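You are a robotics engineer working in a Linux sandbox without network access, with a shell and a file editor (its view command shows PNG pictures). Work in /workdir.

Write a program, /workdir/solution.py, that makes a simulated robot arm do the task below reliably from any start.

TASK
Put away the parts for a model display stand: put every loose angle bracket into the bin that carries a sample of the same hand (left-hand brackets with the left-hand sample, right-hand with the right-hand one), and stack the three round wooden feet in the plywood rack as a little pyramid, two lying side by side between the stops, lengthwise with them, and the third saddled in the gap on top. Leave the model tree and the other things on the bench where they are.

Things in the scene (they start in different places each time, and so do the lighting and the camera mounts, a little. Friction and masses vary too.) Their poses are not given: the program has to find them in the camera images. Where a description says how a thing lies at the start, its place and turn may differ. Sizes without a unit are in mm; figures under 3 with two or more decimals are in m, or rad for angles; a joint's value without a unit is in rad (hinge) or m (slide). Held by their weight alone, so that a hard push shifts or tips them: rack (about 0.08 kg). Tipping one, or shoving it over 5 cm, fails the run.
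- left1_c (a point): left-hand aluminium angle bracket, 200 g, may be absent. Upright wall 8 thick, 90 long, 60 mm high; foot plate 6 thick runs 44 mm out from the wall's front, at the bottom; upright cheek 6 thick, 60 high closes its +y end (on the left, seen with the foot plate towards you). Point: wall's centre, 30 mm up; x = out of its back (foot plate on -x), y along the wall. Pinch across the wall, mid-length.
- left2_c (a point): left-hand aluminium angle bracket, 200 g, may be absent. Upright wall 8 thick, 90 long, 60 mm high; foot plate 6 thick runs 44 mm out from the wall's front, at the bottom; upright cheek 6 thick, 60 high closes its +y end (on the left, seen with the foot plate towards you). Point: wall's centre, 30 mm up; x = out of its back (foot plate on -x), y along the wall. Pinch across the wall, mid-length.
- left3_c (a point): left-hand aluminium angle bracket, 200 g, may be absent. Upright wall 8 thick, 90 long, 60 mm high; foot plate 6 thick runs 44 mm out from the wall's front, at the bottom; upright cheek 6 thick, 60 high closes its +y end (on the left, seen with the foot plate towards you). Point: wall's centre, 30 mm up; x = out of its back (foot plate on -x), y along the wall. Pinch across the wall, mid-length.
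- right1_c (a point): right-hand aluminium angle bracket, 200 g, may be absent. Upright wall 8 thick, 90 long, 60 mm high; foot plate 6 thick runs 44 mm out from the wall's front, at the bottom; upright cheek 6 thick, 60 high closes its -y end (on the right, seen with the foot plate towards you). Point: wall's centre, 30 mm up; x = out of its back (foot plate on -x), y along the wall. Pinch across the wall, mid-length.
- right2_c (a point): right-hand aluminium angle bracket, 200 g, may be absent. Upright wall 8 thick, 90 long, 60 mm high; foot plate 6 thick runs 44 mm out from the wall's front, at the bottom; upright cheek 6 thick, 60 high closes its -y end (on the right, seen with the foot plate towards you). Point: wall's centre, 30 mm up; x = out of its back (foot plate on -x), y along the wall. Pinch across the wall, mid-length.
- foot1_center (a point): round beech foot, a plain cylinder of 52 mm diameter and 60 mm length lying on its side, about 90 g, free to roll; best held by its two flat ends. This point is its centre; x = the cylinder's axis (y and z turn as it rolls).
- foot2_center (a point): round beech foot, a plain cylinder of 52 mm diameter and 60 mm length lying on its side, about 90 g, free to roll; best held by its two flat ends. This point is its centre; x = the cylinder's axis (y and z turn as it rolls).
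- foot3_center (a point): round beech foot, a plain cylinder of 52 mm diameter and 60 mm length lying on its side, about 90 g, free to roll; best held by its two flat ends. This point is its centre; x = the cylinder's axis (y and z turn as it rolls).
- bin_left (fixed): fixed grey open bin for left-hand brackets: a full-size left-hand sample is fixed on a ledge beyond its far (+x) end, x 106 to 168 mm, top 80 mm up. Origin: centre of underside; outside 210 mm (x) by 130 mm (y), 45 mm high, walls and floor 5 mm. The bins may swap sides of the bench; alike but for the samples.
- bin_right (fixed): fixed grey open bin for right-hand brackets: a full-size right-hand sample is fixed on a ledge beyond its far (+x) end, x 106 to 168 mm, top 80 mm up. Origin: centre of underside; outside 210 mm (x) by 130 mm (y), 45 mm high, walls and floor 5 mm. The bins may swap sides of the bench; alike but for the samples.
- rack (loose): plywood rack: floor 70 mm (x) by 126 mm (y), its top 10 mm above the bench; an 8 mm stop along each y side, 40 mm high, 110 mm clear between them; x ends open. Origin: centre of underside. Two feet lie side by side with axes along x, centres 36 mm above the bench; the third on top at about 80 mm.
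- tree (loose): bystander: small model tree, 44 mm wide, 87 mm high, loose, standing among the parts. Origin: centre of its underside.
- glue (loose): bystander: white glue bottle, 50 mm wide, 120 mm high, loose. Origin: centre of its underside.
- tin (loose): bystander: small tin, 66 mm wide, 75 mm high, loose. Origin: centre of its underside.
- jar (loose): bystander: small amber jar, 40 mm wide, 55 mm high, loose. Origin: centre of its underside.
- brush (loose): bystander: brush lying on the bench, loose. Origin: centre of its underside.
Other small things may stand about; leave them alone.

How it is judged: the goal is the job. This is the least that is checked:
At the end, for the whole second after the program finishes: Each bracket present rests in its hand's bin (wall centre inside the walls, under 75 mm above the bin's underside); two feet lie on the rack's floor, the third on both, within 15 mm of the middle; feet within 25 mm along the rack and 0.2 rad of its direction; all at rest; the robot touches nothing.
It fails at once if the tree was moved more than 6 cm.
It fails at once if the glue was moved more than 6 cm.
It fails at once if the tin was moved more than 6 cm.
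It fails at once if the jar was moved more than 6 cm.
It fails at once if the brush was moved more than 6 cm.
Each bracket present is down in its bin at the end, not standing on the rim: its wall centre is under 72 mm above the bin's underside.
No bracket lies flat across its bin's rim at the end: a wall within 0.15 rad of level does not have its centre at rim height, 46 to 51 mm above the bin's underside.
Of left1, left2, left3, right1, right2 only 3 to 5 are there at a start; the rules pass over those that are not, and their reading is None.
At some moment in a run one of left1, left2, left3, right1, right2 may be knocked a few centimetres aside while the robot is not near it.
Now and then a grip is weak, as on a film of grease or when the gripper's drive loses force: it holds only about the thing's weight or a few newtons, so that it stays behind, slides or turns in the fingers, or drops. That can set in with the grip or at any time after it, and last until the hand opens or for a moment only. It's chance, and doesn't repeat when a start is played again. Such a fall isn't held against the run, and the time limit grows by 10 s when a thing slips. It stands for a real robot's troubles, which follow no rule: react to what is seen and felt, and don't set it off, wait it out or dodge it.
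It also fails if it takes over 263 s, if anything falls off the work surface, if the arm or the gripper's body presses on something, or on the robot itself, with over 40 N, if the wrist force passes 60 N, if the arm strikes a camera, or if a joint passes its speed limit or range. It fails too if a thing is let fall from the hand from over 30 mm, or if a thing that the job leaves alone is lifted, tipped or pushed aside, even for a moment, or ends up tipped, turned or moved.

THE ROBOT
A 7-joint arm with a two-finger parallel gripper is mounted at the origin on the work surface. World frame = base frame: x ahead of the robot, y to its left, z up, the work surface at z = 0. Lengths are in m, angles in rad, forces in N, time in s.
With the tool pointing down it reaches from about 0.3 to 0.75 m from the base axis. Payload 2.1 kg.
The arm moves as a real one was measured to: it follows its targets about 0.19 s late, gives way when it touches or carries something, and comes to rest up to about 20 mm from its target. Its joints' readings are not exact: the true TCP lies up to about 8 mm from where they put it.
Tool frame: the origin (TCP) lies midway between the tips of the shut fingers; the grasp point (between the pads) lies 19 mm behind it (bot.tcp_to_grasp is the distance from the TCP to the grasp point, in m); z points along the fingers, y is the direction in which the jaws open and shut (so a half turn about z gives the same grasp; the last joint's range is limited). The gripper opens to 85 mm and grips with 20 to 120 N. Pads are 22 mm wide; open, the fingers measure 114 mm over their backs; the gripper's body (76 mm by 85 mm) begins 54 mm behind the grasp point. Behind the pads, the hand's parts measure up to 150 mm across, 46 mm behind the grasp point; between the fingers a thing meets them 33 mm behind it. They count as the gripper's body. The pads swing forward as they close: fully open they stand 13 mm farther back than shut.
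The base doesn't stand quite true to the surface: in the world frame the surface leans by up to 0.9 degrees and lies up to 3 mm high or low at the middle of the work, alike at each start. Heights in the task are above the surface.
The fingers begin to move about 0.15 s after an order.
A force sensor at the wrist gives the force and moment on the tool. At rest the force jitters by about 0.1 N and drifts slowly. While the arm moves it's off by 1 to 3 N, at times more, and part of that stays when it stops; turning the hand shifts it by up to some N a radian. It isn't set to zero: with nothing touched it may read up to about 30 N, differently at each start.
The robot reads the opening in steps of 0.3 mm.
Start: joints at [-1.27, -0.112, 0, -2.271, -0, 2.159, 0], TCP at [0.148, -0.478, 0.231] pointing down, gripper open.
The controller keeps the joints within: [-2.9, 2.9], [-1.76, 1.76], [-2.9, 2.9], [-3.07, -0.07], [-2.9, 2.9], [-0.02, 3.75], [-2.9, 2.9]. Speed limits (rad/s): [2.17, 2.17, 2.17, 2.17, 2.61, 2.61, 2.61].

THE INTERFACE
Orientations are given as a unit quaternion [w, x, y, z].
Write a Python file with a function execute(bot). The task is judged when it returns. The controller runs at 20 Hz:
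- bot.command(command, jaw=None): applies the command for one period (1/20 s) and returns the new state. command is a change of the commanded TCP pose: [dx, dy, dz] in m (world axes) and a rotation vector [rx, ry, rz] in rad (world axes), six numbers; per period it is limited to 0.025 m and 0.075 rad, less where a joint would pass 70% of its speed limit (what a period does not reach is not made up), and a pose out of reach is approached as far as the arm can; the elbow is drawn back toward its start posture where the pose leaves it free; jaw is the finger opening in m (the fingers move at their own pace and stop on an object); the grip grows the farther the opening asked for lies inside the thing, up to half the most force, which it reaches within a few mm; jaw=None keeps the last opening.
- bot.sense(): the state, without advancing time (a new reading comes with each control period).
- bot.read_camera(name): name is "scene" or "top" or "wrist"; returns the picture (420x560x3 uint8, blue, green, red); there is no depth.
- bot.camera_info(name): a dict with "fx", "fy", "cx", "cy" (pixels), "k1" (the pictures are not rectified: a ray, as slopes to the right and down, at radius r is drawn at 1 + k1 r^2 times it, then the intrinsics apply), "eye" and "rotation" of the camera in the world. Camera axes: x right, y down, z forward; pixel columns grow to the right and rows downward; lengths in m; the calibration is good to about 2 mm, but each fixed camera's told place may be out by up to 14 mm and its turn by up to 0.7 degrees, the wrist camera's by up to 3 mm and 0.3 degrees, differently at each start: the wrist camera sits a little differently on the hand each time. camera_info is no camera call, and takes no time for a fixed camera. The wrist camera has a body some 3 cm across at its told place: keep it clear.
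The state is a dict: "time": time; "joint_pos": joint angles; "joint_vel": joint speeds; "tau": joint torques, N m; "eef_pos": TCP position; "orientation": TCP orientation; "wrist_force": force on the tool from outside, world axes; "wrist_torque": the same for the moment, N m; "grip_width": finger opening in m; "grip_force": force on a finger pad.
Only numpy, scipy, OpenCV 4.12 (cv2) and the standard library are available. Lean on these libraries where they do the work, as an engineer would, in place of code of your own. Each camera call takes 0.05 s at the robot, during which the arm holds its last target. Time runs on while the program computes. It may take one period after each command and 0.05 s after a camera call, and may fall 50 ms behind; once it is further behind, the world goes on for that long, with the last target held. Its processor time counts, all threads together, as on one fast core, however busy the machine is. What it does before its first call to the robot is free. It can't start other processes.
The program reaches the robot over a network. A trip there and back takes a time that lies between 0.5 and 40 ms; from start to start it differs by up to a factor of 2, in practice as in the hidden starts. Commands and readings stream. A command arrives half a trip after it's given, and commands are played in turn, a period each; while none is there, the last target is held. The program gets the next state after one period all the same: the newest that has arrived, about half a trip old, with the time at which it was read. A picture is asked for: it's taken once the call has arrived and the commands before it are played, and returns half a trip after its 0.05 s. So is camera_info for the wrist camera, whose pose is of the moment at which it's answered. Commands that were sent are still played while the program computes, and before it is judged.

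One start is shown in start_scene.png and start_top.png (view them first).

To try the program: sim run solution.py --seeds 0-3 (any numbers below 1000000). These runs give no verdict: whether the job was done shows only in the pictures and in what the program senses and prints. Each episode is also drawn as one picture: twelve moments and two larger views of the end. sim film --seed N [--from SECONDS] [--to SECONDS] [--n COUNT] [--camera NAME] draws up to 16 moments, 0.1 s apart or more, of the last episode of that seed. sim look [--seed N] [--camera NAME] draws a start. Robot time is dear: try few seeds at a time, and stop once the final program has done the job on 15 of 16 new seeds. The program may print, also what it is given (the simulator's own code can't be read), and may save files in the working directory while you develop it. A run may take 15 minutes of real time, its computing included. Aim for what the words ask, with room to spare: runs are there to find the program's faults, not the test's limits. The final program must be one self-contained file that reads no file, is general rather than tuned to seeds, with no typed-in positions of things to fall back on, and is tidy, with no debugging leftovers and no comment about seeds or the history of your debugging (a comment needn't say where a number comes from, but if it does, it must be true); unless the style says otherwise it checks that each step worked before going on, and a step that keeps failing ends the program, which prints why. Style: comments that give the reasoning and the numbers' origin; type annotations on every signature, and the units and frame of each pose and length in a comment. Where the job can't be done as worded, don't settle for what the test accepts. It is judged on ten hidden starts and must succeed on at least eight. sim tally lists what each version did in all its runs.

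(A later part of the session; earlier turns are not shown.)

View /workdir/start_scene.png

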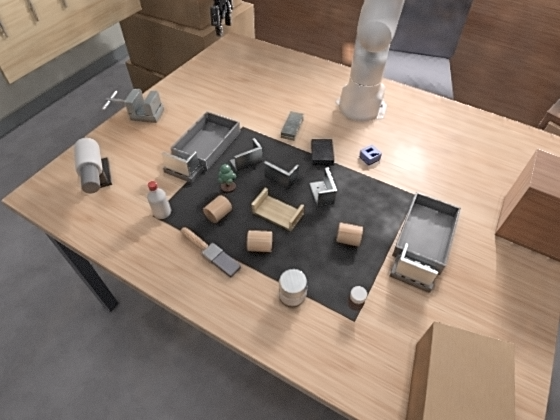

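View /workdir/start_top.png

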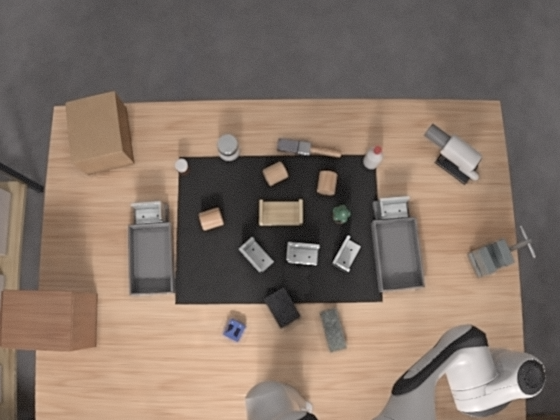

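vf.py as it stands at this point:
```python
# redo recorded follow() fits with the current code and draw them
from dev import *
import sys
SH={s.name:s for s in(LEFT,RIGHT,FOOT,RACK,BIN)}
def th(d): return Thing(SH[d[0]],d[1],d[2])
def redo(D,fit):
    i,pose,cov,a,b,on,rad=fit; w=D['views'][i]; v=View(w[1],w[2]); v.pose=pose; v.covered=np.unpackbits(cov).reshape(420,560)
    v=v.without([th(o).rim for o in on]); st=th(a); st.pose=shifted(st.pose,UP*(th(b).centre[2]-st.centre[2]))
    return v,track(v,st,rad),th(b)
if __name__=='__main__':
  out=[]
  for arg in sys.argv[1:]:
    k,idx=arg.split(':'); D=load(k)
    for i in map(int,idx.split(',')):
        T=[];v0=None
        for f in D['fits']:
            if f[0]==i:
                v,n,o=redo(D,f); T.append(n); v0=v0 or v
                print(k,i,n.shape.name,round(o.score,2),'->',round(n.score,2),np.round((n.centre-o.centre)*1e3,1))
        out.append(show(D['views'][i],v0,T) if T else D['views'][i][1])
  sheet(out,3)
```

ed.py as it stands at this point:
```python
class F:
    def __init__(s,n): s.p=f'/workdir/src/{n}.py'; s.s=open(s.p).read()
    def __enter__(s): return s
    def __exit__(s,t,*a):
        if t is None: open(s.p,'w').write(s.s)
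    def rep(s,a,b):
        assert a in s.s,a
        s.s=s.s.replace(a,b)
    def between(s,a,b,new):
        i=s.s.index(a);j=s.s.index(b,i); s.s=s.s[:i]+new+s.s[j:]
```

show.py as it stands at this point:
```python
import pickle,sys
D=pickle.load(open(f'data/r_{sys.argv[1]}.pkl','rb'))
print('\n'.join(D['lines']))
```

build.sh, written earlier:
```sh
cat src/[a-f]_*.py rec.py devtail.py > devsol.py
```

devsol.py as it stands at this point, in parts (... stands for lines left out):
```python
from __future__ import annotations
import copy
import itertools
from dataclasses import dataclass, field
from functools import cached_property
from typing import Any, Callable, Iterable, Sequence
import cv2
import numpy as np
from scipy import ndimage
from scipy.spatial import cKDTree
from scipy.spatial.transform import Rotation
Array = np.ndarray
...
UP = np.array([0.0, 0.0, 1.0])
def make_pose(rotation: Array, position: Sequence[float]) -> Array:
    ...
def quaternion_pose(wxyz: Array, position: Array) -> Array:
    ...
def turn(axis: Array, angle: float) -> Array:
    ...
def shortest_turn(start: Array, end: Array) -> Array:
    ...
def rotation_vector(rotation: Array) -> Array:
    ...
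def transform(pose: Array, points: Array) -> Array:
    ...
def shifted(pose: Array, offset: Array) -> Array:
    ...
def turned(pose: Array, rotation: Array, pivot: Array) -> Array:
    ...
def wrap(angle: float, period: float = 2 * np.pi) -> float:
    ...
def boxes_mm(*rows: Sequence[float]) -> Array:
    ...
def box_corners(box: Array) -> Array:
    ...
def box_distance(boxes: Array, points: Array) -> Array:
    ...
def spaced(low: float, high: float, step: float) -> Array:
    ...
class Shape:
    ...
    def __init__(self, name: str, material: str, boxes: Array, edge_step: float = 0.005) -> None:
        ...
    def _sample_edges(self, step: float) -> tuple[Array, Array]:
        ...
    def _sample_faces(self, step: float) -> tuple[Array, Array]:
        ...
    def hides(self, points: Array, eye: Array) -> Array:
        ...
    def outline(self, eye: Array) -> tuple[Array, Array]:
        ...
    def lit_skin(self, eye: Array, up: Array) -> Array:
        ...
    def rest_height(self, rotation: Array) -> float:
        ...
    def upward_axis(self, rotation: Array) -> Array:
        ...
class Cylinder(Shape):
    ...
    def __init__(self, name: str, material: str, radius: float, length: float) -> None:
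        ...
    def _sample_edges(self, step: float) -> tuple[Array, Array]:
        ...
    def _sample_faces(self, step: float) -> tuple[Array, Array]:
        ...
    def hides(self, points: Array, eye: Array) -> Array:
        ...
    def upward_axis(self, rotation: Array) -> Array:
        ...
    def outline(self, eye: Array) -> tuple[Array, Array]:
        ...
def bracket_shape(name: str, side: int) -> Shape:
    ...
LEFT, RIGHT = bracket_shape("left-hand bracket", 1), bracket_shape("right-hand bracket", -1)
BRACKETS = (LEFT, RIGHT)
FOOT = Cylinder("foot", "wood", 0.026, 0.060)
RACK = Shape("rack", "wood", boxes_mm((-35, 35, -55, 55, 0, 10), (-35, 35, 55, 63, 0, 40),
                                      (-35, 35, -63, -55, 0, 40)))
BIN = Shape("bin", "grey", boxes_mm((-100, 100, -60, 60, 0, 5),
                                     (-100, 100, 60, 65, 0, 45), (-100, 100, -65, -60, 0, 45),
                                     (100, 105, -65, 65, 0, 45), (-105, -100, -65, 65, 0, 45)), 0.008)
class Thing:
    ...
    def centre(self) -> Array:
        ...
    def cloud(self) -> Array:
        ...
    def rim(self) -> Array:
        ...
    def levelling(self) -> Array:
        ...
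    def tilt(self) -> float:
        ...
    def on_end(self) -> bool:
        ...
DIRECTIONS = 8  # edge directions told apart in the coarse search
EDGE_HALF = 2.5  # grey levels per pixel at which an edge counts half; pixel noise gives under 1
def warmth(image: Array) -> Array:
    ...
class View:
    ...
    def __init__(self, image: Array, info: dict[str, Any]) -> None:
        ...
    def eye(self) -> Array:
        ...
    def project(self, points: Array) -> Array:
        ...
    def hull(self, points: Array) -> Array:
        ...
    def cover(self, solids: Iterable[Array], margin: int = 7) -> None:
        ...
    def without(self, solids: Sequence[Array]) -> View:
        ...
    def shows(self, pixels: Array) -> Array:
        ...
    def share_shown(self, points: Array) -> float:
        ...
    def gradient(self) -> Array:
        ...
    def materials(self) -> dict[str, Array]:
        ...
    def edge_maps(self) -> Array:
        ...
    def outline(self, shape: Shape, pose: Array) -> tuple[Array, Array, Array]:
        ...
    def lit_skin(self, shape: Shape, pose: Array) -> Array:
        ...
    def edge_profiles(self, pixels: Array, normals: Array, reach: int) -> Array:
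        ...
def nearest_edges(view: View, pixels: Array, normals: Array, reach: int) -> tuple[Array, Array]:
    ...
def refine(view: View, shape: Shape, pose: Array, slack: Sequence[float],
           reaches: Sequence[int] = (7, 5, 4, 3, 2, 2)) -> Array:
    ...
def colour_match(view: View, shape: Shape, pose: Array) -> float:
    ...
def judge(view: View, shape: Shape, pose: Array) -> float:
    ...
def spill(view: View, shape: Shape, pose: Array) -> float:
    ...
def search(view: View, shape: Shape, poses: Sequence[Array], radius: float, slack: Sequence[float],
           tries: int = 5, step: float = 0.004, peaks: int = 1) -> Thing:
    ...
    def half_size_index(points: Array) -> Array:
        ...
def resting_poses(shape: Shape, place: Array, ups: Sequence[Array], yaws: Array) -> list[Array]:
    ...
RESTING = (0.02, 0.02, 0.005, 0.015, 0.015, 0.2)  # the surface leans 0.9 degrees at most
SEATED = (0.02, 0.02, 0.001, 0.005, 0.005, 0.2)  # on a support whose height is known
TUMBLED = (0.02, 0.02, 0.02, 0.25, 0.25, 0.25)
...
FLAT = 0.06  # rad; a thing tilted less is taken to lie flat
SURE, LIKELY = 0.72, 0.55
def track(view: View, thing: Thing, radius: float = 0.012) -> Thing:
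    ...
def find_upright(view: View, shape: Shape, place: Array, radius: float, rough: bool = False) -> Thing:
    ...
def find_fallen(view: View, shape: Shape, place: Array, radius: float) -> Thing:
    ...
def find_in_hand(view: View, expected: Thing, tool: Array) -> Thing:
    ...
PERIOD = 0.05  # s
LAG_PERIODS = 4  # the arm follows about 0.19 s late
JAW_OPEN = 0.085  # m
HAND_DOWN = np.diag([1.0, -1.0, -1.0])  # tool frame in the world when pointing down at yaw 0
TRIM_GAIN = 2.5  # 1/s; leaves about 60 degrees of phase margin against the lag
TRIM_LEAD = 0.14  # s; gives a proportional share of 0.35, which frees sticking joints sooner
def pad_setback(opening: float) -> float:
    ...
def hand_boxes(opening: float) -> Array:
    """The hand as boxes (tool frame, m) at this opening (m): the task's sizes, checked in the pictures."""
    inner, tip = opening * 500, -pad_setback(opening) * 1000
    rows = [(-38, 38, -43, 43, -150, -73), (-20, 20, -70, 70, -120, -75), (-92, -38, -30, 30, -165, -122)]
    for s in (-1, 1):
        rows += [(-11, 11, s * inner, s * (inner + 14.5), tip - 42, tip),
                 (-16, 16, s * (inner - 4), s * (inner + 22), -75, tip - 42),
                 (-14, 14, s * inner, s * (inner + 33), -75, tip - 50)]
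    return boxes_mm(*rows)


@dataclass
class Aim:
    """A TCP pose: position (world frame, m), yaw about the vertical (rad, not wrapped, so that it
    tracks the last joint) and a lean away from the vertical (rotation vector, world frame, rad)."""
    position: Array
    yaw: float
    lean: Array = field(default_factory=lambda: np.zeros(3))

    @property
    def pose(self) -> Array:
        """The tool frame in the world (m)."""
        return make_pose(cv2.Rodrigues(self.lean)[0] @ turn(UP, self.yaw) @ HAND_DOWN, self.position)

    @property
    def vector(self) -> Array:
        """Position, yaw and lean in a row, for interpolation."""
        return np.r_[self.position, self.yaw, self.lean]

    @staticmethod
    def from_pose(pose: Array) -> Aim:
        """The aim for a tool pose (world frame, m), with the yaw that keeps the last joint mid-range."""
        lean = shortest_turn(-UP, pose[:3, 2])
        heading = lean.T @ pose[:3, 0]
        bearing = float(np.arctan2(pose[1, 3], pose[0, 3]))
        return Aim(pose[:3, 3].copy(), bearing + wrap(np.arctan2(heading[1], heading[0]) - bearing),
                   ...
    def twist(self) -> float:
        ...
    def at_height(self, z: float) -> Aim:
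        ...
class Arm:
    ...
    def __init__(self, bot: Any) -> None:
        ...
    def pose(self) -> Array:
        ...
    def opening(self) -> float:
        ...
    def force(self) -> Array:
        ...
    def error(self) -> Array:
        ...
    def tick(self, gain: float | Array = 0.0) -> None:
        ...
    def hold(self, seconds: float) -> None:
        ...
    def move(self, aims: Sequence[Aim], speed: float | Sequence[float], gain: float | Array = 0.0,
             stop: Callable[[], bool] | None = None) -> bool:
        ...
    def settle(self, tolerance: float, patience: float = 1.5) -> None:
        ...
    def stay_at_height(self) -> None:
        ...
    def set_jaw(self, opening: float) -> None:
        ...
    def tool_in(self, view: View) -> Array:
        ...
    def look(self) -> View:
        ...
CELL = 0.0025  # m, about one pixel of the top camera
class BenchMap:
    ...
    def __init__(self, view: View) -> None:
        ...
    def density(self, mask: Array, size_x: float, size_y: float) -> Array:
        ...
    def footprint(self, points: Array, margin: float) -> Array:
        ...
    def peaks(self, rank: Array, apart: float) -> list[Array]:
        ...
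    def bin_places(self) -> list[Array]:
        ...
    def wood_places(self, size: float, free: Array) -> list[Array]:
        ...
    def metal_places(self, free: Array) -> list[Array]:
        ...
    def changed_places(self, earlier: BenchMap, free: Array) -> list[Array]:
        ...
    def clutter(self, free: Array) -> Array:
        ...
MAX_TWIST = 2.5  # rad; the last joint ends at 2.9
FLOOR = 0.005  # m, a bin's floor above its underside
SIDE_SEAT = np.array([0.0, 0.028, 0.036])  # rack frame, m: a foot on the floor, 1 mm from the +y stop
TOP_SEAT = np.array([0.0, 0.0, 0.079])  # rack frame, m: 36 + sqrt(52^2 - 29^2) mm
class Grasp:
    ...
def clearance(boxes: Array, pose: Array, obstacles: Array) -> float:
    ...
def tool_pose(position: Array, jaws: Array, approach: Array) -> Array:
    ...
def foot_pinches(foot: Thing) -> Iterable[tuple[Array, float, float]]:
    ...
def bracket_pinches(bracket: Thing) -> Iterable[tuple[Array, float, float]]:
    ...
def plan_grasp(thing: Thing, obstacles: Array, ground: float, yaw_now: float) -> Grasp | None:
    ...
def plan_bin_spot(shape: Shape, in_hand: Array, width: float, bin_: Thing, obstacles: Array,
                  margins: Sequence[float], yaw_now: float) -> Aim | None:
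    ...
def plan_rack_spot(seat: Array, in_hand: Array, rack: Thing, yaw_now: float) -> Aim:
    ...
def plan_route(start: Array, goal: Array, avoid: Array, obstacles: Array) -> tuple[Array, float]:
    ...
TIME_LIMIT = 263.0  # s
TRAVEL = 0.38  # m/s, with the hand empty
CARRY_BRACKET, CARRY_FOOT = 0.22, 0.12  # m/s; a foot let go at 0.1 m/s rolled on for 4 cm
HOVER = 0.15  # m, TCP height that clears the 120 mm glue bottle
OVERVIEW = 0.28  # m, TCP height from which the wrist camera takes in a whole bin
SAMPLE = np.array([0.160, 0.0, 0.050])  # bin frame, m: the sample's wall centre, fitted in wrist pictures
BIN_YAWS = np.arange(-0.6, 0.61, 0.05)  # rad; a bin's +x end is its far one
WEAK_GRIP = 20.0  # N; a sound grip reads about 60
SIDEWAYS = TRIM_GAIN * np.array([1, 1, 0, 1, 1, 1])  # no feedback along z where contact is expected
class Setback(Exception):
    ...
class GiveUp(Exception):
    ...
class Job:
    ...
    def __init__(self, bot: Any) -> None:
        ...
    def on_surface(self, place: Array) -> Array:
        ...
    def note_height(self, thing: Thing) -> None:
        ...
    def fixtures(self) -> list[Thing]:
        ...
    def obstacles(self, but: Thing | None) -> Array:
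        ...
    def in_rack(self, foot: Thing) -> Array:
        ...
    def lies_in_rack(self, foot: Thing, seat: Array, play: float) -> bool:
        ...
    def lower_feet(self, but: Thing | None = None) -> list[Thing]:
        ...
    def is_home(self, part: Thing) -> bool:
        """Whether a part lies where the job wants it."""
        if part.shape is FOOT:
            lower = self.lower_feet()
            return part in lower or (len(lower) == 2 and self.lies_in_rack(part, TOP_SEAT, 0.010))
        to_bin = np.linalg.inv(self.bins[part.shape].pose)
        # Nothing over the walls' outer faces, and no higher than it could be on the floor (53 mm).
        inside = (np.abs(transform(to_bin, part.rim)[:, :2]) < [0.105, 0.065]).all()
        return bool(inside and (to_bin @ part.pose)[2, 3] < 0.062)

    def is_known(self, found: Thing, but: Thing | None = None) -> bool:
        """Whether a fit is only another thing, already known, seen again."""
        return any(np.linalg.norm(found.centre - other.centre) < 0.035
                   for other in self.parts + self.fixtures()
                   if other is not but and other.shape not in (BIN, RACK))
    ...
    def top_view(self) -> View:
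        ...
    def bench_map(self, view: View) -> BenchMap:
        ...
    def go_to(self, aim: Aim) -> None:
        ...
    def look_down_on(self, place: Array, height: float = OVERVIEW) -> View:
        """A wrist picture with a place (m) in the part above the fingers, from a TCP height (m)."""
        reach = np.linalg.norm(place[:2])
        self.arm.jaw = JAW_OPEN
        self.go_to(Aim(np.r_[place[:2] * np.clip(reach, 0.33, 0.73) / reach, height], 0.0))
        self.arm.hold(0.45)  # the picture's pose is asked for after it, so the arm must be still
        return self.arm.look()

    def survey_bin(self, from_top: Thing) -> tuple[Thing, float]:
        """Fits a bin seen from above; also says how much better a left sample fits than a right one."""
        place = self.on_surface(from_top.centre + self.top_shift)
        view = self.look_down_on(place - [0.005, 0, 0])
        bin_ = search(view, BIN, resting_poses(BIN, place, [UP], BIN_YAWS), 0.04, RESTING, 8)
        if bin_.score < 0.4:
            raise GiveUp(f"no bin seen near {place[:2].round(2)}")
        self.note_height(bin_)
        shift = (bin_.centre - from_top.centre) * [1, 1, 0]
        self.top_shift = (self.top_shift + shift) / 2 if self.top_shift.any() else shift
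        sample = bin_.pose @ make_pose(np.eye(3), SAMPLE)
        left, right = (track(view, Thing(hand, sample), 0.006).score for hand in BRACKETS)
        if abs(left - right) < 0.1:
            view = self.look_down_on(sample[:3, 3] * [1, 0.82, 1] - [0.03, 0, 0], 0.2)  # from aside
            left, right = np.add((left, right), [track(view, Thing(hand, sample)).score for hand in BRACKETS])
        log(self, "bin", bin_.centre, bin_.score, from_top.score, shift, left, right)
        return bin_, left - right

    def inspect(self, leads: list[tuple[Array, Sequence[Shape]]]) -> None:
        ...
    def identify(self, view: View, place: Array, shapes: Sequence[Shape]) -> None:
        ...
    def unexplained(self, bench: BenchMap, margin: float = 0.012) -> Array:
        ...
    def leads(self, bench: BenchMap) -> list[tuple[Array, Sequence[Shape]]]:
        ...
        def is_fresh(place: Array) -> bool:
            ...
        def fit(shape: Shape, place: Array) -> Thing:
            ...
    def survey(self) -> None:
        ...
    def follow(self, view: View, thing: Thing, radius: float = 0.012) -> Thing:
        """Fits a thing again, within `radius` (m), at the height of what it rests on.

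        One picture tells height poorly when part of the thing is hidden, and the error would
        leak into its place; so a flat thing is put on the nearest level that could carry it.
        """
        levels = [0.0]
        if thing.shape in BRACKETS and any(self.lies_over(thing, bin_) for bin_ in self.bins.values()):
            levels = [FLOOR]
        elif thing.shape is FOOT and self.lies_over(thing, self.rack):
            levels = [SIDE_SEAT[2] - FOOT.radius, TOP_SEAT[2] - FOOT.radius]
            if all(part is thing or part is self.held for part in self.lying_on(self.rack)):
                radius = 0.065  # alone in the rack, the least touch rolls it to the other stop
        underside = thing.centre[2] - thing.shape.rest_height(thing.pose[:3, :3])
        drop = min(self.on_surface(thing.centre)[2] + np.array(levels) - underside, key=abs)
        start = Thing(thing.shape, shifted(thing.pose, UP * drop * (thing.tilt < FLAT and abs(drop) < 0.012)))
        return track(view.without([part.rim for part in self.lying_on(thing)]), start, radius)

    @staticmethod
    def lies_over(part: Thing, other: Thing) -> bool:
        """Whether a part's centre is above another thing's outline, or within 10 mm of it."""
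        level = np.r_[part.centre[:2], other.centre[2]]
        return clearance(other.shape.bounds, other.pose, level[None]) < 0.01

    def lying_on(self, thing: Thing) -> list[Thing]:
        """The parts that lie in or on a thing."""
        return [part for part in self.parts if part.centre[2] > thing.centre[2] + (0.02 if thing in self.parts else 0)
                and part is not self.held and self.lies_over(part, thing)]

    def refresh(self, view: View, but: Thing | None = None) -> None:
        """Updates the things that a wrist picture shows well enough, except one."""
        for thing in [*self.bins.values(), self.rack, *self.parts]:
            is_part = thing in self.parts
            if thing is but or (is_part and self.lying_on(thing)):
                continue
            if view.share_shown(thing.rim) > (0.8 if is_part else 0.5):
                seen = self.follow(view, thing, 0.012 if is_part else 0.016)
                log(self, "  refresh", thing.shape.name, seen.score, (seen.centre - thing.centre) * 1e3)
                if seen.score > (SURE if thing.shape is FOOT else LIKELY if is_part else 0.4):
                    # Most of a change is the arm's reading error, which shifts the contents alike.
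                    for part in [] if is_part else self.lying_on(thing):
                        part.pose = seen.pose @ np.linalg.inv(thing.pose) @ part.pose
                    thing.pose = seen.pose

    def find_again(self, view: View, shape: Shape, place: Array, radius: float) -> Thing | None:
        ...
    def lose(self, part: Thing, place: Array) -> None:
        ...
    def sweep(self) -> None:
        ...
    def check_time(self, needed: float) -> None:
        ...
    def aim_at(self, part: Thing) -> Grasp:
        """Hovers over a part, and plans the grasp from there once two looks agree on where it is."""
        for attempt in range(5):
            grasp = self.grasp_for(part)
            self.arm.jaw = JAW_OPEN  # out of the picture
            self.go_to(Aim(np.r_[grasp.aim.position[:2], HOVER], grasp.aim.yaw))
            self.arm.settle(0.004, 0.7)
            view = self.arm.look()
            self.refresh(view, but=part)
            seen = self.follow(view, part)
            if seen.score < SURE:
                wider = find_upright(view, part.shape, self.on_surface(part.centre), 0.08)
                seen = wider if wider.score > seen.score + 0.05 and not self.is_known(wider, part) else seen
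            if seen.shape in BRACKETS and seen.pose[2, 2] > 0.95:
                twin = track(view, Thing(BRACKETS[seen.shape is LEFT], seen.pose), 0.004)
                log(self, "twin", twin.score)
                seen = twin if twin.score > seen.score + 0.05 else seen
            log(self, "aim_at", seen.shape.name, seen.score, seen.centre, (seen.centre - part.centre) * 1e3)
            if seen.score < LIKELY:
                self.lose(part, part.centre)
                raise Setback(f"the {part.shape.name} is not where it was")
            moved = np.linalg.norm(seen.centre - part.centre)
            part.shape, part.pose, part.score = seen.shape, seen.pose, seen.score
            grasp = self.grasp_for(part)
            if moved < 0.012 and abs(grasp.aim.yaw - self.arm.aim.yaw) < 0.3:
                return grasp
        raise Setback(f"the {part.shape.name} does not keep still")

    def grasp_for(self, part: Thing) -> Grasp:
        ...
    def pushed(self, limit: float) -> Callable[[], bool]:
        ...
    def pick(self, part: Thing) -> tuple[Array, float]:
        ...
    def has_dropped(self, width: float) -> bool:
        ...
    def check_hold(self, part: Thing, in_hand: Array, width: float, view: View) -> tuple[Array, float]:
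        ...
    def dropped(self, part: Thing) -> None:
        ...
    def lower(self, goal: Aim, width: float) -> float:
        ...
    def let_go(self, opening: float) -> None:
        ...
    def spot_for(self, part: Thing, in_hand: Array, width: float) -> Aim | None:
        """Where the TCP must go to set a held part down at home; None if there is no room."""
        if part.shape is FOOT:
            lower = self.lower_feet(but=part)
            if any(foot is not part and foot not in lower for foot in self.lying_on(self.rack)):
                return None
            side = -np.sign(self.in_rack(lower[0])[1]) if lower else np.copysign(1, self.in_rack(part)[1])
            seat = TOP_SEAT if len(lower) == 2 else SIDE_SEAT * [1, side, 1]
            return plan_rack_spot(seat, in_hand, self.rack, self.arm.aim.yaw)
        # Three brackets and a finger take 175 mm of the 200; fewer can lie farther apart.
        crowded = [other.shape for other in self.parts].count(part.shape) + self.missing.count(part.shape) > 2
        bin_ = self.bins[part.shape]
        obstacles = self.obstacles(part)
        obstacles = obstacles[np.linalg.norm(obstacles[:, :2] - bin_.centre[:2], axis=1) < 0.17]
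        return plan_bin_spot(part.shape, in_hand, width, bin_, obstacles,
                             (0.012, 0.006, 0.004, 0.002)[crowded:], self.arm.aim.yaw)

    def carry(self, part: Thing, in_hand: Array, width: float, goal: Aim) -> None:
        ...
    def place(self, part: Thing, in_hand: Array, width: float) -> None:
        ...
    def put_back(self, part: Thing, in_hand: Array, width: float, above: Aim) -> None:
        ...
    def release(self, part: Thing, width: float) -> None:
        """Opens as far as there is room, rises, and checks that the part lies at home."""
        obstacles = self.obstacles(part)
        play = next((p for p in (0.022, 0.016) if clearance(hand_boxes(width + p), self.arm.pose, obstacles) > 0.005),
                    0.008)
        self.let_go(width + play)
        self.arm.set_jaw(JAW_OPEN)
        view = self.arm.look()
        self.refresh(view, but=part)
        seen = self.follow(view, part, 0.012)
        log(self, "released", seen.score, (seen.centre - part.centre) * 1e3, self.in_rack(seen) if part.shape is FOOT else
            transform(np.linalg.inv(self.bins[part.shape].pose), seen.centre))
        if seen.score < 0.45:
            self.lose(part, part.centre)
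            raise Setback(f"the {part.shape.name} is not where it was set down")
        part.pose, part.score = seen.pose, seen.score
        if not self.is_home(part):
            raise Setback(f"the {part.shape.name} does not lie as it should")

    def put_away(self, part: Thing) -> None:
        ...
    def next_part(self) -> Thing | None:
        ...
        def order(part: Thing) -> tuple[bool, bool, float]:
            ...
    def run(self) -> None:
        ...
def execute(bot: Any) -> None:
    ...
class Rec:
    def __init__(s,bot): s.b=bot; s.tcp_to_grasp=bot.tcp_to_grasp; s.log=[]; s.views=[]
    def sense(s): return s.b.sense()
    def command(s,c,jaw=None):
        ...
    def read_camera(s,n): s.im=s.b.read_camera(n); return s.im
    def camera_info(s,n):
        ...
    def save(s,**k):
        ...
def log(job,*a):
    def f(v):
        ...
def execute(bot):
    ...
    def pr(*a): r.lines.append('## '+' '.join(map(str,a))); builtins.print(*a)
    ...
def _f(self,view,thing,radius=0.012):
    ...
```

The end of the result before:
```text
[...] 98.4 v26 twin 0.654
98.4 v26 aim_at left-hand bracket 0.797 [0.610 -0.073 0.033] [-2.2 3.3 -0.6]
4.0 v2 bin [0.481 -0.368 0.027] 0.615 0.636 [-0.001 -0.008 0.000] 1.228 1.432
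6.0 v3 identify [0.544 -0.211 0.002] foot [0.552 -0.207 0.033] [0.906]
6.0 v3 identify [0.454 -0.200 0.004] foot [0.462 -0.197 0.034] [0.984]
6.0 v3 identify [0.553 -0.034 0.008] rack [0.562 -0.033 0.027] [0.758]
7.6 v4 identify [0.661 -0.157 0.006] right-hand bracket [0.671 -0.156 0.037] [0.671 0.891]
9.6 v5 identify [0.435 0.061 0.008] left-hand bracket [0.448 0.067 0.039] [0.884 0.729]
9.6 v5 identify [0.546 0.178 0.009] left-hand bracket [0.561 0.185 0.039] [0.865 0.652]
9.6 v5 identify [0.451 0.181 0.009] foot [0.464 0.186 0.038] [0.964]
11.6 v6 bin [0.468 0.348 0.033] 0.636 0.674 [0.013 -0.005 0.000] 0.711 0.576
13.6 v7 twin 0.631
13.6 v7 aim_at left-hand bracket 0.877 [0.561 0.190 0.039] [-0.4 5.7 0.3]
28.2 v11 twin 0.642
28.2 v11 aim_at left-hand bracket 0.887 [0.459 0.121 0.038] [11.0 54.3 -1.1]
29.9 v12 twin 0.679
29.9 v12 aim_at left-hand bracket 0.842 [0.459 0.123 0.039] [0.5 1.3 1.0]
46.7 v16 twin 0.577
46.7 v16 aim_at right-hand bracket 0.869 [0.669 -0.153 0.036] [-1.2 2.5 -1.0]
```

```bash
cd /workdir; python vf.py 245e2:32,33,34,35,41,44 bbfb3:26,27,31,33,38,39
```

View /workdir/m.png

```text
245e2 32 rack 0.82 -> 0.83 [ 0.  -0.1  0.4]
245e2 33 rack 0.83 -> 0.83 [-0.   0.1 -0.2]
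245e2 33 foot 0.71 -> 0.64 [ -0.7 -53.4   0.3]
245e2 34 rack 0.73 -> 0.73 [ 0. -0.  0.]
245e2 34 foot 0.61 -> 0.6 [ 0.7 55.5 -0.1]
245e2 35 rack 0.79 -> 0.79 [-0.   0.1 -0.3]
245e2 35 foot 0.65 -> 0.5 [-0.5 -3.2  0.1]
245e2 41 rack 0.78 -> 0.79 [-0.  -0.   0.4]
245e2 41 foot 0.75 -> 0.69 [ -1.9 -51.3  -0.1]
245e2 44 rack 0.8 -> 0.8 [0. 0. 0.]
245e2 44 foot 0.76 -> 0.76 [0.  0.  0.1]
245e2 44 foot 0.66 -> 0.69 [0.  0.2 0.5]
bbfb3 26 rack 0.72 -> 0.72 [-0.   0.  -0.1]
bbfb3 26 foot 0.79 -> 0.8 [ 0.  -0.  -0.2]
bbfb3 27 rack 0.65 -> 0.64 [ 0.   0.1 -0.2]
bbfb3 27 foot 0.71 -> 0.71 [ 0.1 -0.   0.4]
bbfb3 27 foot 0.79 -> 0.79 [-0.  0. -0.]
bbfb3 31 rack 0.52 -> 0.52 [-0. -0.  0.]
bbfb3 31 foot 0.82 -> 0.82 [ 0.1  0.1 -0.3]
bbfb3 31 foot 0.76 -> 0.77 [ 0.  -0.  -0.3]
bbfb3 33 rack 0.71 -> 0.71 [-0.   0.1 -0.2]
bbfb3 33 foot 0.68 -> 0.69 [ 0.  -0.   0.4]
bbfb3 33 foot 0.84 -> 0.84 [-0. -0.  0.]
bbfb3 38 rack 0.77 -> 0.77 [-0.  -0.1 -0.3]
bbfb3 38 foot 0.75 -> 0.76 [ 0.  -0.  -0.3]
bbfb3 38 foot 0.78 -> 0.8 [ 0.1  0.1 -0.3]
bbfb3 39 rack 0.69 -> 0.69 [-0.   0.  -0.2]
bbfb3 39 foot 0.57 -> 0.63 [0.8 3.8 0.1]
bbfb3 39 foot 0.84 -> 0.86 [ 0.1  0.1 -0.6]
```

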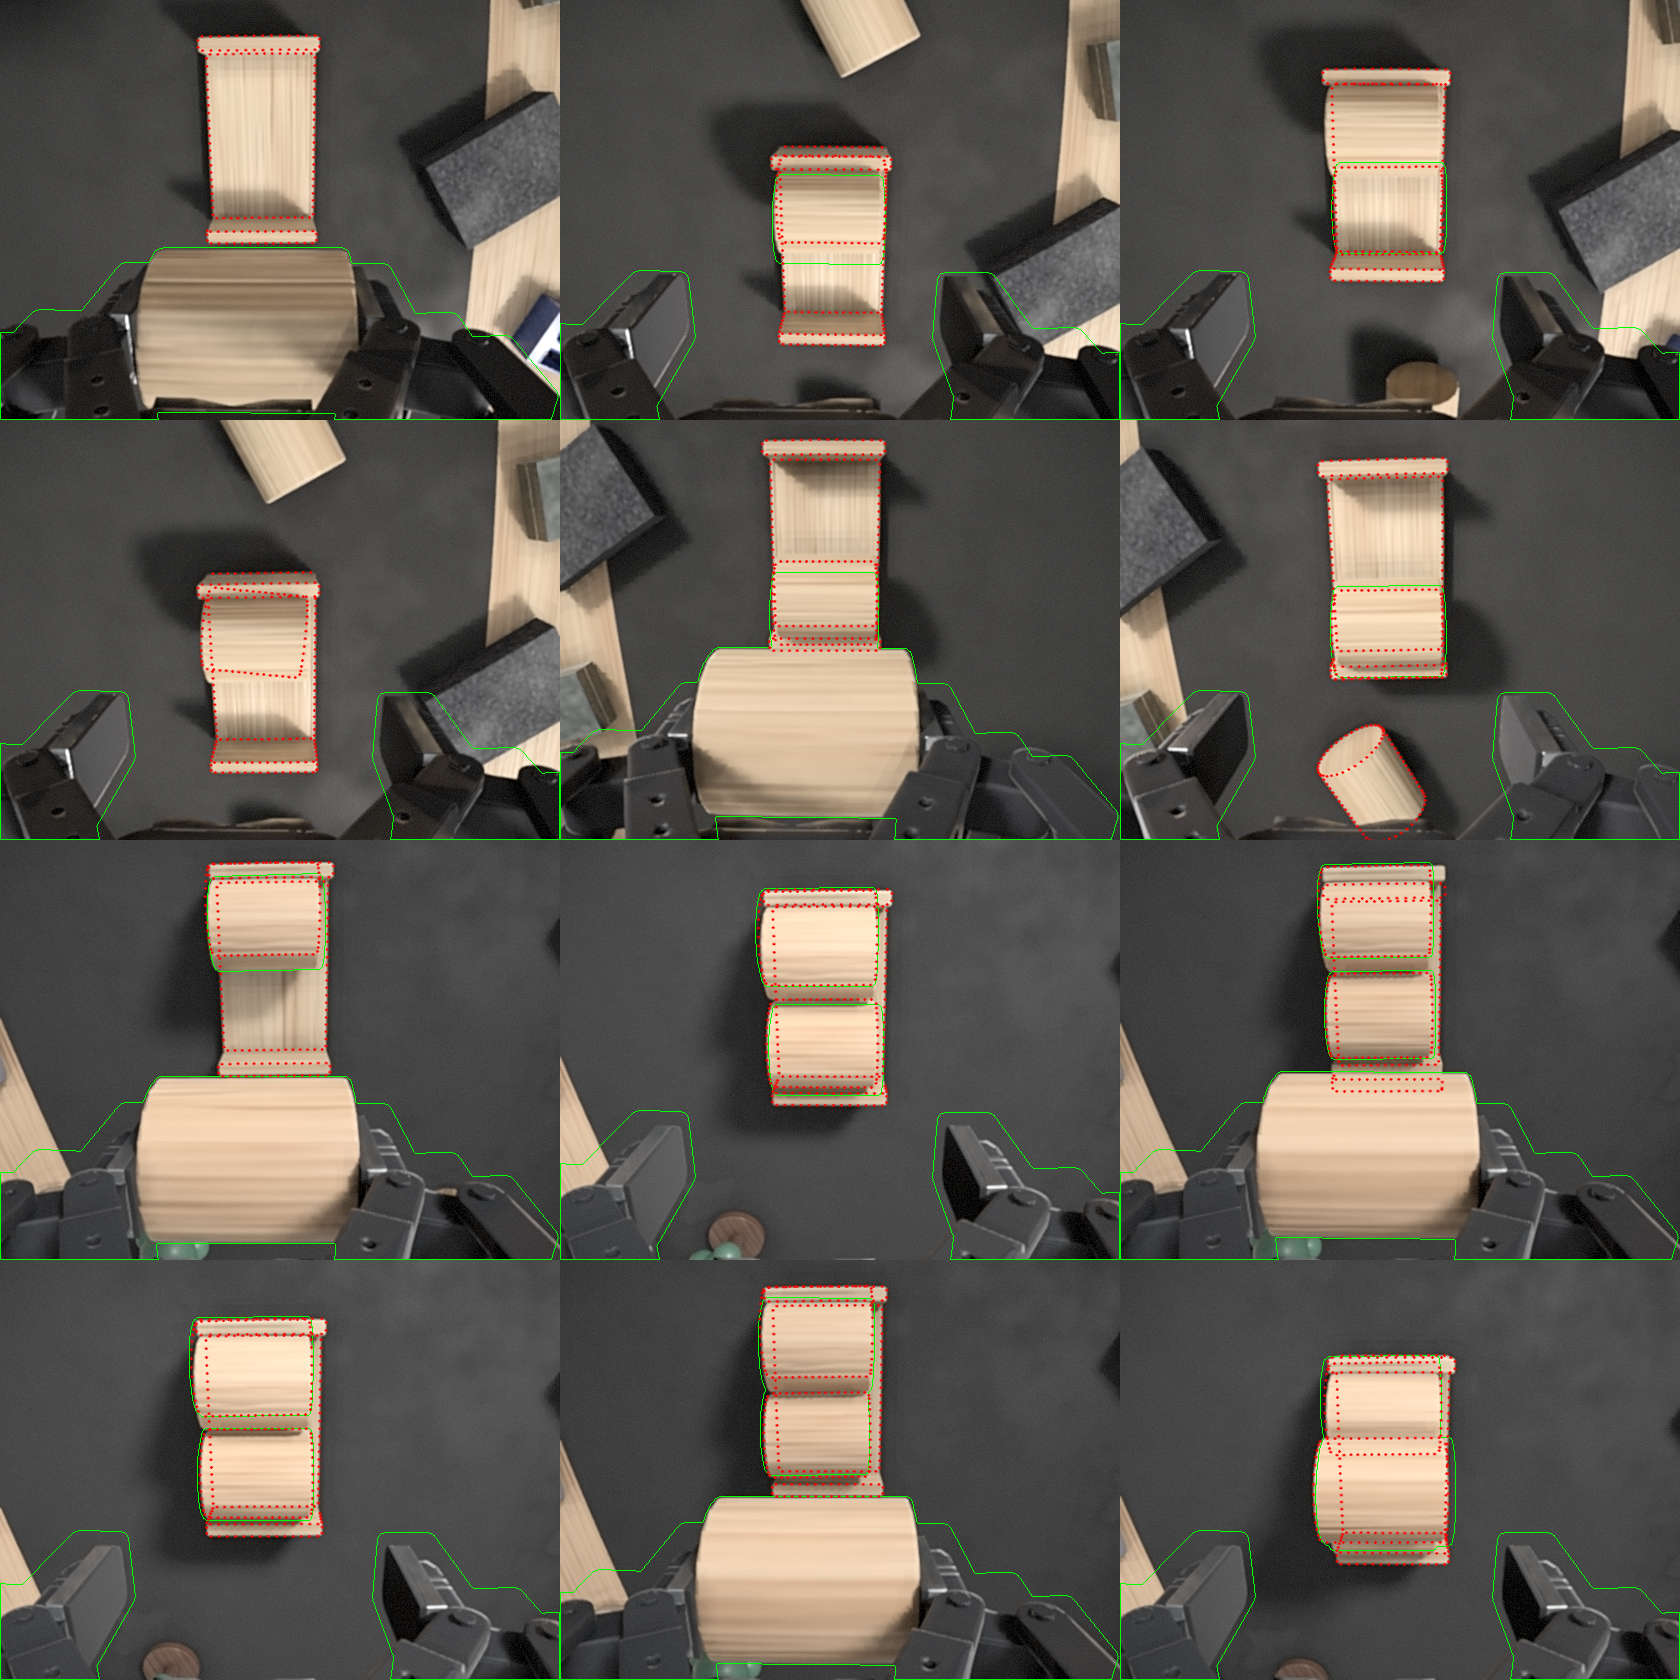

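```bash
cd /workdir; python - <<'E'
from ed import F
with F('f_task') as f:
    f.between("        levels = [0.0]\n","    @staticmethod\n    def lies_over",'''        in_bin = thing.shape in BRACKETS and any(self.lies_over(thing, bin_) for bin_ in self.bins.values())
        underside = thing.centre[2] - thing.shape.rest_height(thing.pose[:3, :3])
        drop = self.on_surface(thing.centre)[2] + FLOOR * in_bin - underside
        start = Thing(thing.shape, shifted(thing.pose, UP * drop * (thing.tilt < FLAT and abs(drop) < 0.012)))
        # Feet stay unmasked: their ends lie along the rack's own edges.
        return track(view.without([part.rim for part in self.lying_on(thing) if part.shape is not FOOT]), start, radius)

''')
    f.rep("so a flat thing is put on the nearest level that could carry it.","so a flat thing starts on the bench or the bin's floor, if it is near it.")
    f.rep("            if thing is but or (is_part and self.lying_on(thing)):","            if thing is but or (thing.shape is FOOT and self.lies_over(thing, self.rack)):")
    f.rep('"""Updates the things that a wrist picture shows well enough, except one."""','"""Updates the things that a wrist picture shows well enough, except one and the feet in the rack."""')
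    f.between("    def lying_on(","    def refresh(",'''    def lying_on(self, thing: Thing) -> list[Thing]:
        """The parts that lie in or on a bin or the rack."""
        return [part for part in self.parts
                if thing.shape in (BIN, RACK) and part is not self.held and self.lies_over(part, thing)]

''')
    f.rep("for part in [] if is_part else self.lying_on(thing):","for part in self.lying_on(thing):")
    f.rep("    def survey_bin(",'''    def look_aslant(self, place: Array, yaw: float) -> View:
        """A wrist picture of a place (m) from 30 degrees off the vertical, looking along `yaw` (rad)."""
        ahead = turn(UP, yaw)[:, 0]
        self.arm.jaw = JAW_OPEN
        self.go_to(Aim(np.r_[(place - 0.045 * ahead)[:2], 0.175], yaw, 0.25 * np.cross(ahead, UP)))
        self.arm.hold(0.5)
        return self.arm.look()

    def read_rack(self) -> None:
        """Looks at how the feet lie in the rack.

        From above, beech on plywood shows only grain and shadows; seen aslant along their axes,
        the feet's round ends stand out against the mat.
        """
        view = self.look_aslant(self.rack.centre, wrap(np.arctan2(self.rack.pose[1, 0], self.rack.pose[0, 0]), np.pi))
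        self.refresh(view)
        feet = self.lying_on(self.rack)
        top = [foot for foot in feet if self.in_rack(foot)[2] > 0.06]
        for foot in top or feet:
            seat = TOP_SEAT if top else SIDE_SEAT * [1, np.copysign(1, self.in_rack(foot)[1]), 1]
            # Alone in the rack, the least touch rolls a foot as far as the other stop.
            seats = np.linspace(seat, seat * [1, -1, 1], 9 if len(feet) == 1 else 1)
            seen = search(view, FOOT, [self.rack.pose @ make_pose(np.eye(3), s) for s in seats], 0.008, SEATED, 6, 0.002, 2)
            log(self, "read_rack", seen.score, self.in_rack(seen))
            foot.pose, foot.score = seen.pose, seen.score

    def survey_bin(''')
    f.rep('''            seen = self.follow(view, part)
''','''            in_rack = part.shape is FOOT and self.lies_over(part, self.rack)
            seen = Thing(FOOT, part.pose, 1.0) if in_rack else self.follow(view, part)  # see read_rack
''')
    f.rep("            self.refresh(view, but=part)\n            in_rack","            before = part.centre\n            self.refresh(view, but=part)\n            in_rack")
    f.rep("moved = np.linalg.norm(seen.centre - part.centre)","moved = np.linalg.norm(seen.centre - before)")
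    f.between("        self.arm.set_jaw(JAW_OPEN)\n        view = self.arm.look()","        if not self.is_home(part):",'''        if part.shape is FOOT:
            self.read_rack()
        else:
            self.arm.set_jaw(JAW_OPEN)
            view = self.arm.look()
            self.refresh(view, but=part)
            seen = self.follow(view, part)
            log(self, "released", seen.score, (seen.centre - part.centre) * 1e3, transform(np.linalg.inv(self.bins[part.shape].pose), seen.centre))
            part.pose, part.score = seen.pose, seen.score
        if part.score < 0.45:
            self.lose(part, part.centre)
            raise Setback(f"the {part.shape.name} is not where it was set down")
''')
E
sh build.sh; cat > inj_feet.py <<'E'
_sv=Job.survey
def _s(self):
    _sv(self); 
    br=[p for p in self.parts if p.shape is not FOOT]
    h=Job.is_home
    Job.is_home=lambda s,p: True if p.shape is not FOOT else h(s,p)
Job.survey=_s
E
cat devsol.py inj_feet.py > x.py; sim run x.py --seeds 5-6; python show.py 245e2 | grep -E 'rack|##|lowered';python show.py bbfb3 | grep -E 'rack|##|lowered'
```

```text
seed 5: ran (79.9 s, 4.3 s of it while the program computed)
  peaks (forces smoothed over 0.04 s; joint_speed as a share of its limit): {'wrist_N': 8.37, 'joint_speed': 0.52}
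  printed:
    done: 6 brackets in their bins, the feet stacked
    saved 245e2
seed 6: ran (82.63 s, 3.71 s of it while the program computed)
  peaks (forces smoothed over 0.04 s; joint_speed as a share of its limit): {'wrist_N': 6.27, 'joint_speed': 0.55}
  printed:
    22 s: the foot slid in the fingers
    done: 3 brackets in their bins, the feet stacked
    saved bbfb3
seed 5 drawn, picture: /workdir/pics/film_13_5.png
seed 6 drawn, picture: /workdir/pics/film_13_6.png
2 run
5.2 v2 identify [0.540 -0.249 -0.001] right-hand bracket [0.547 -0.244 0.033] [0.668 0.730]
5.2 v2 identify [0.454 -0.052 0.004] rack [0.460 -0.047 0.021] [0.891]
7.1 v3 identify [0.600 -0.083 0.003] left-hand bracket [0.612 -0.076 0.033] [0.880 0.723]
7.1 v3 identify [0.620 0.155 0.005] left-hand bracket [0.628 0.165 0.033] [0.764 0.611]
8.9 v4 identify [0.454 0.257 0.006] right-hand bracket [0.461 0.268 0.036] [0.629 0.831]
10.8 v5 identify [0.599 0.263 0.006] left-hand bracket [0.608 0.277 0.038] [0.824 0.645]
13.3 v6 identify [0.241 -0.167 0.002] left-hand bracket [0.213 -0.173 0.027] [0.409 0.355]
18.4 v8   refresh right-hand bracket 0.710 [-3.5 3.1 -1.2]
26.5 v10   refresh rack 0.802 [3.7 8.7 1.8]
26.5 v10   refresh left-hand bracket 0.686 [0.8 4.3 -0.5]
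30.9 v10 lowered [-1.3 0.4 -2.1] True 67.272
35.2 v11   refresh rack 0.759 [-1.8 -0.1 0.2]
35.2 v11   refresh left-hand bracket 0.662 [-3.0 1.0 0.2]
35.2 v11 read_rack 0.792 [0.001 0.025 0.036]
37.2 v12   refresh rack 0.658 [-2.8 -5.1 -1.0]
44.7 v14   refresh rack 0.712 [5.1 0.4 1.3]
49.1 v14 lowered [-0.287 -0.054 -0.778] True 67.015
53.6 v15   refresh rack 0.702 [-2.8 0.9 -0.6]
53.6 v15   refresh left-hand bracket 0.695 [-1.2 -1.4 -0.0]
53.6 v15 read_rack 0.749 [0.003 -0.029 0.036]
53.6 v15 read_rack 0.794 [0.001 0.025 0.036]
56.3 v16   refresh right-hand bracket 0.677 [-1.2 0.5 -2.1]
64.8 v18   refresh rack 0.609 [3.0 -3.2 0.3]
68.8 v18 lowered [0.2 -0.0 -1.1] True 64.989
73.0 v19   refresh rack 0.692 [-2.7 3.3 -0.3]
73.0 v19   refresh left-hand bracket 0.532 [0.437 0.038 -0.094]
73.0 v19 read_rack 0.667 [0.003 -0.002 0.079]
78.4 v21 identify [0.470 0.227 0.005] right-hand bracket [0.477 0.232 0.035] [0.685 0.922]
## done: 6 brackets in their bins, the feet stacked
6.2 v3 identify [0.553 -0.034 0.008] rack [0.562 -0.033 0.027] [0.758]
7.9 v4 identify [0.661 -0.157 0.006] right-hand bracket [0.671 -0.156 0.037] [0.665 0.892]
9.9 v5 identify [0.435 0.061 0.008] left-hand bracket [0.448 0.067 0.039] [0.888 0.733]
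9.9 v5 identify [0.546 0.178 0.009] left-hand bracket [0.561 0.185 0.039] [0.869 0.662]
13.8 v7   refresh left-hand bracket 0.741 [-2.4 4.9 -0.1]
13.8 v7   refresh left-hand bracket 0.703 [-2.0 6.1 0.1]
19.4 v8 lowered [-1.7 -0.7 -7.9] False 9.294
## 22 s: the foot slid in the fingers
22.2 v9   refresh left-hand bracket 0.068 [9.9 2.3 -0.6]
22.2 v9   refresh left-hand bracket 0.696 [0.177 0.412 -0.198]
23.5 v10   refresh left-hand bracket 0.136 [11.0 9.6 -0.6]
23.5 v10   refresh left-hand bracket 0.632 [0.415 0.023 -0.069]
31.4 v12   refresh rack 0.695 [2.7 6.1 1.3]
31.4 v12   refresh left-hand bracket 0.068 [6.3 9.4 -0.7]
35.4 v12 lowered [-0.2 0.3 -4.5] True 66.975
39.8 v13   refresh rack 0.721 [-1.4 2.4 -1.3]
39.8 v13 read_rack 0.706 [-0.003 -0.026 0.036]
49.5 v16   refresh rack 0.725 [-0.2 -3.5 0.3]
53.6 v16 lowered [0.3 -0.3 -4.3] True 64.686
58.0 v17   refresh rack 0.607 [-0.2 1.2 -0.8]
58.0 v17 read_rack 0.760 [-0.002 0.029 0.036]
58.0 v17 read_rack 0.736 [-0.005 -0.026 0.035]
60.1 v18   refresh right-hand bracket 0.700 [-2.9 4.3 -1.0]
68.0 v20   refresh rack 0.638 [1.2 -2.4 0.1]
68.0 v20   refresh left-hand bracket 0.086 [12.0 7.8 -0.6]
71.8 v20 lowered [3.4 1.6 2.2] True 70.546
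76.0 v21   refresh rack 0.593 [-1.3 2.2 -0.1]
76.0 v21 read_rack 0.755 [-0.005 -0.000 0.079]
## done: 3 brackets in their bins, the feet stacked
```

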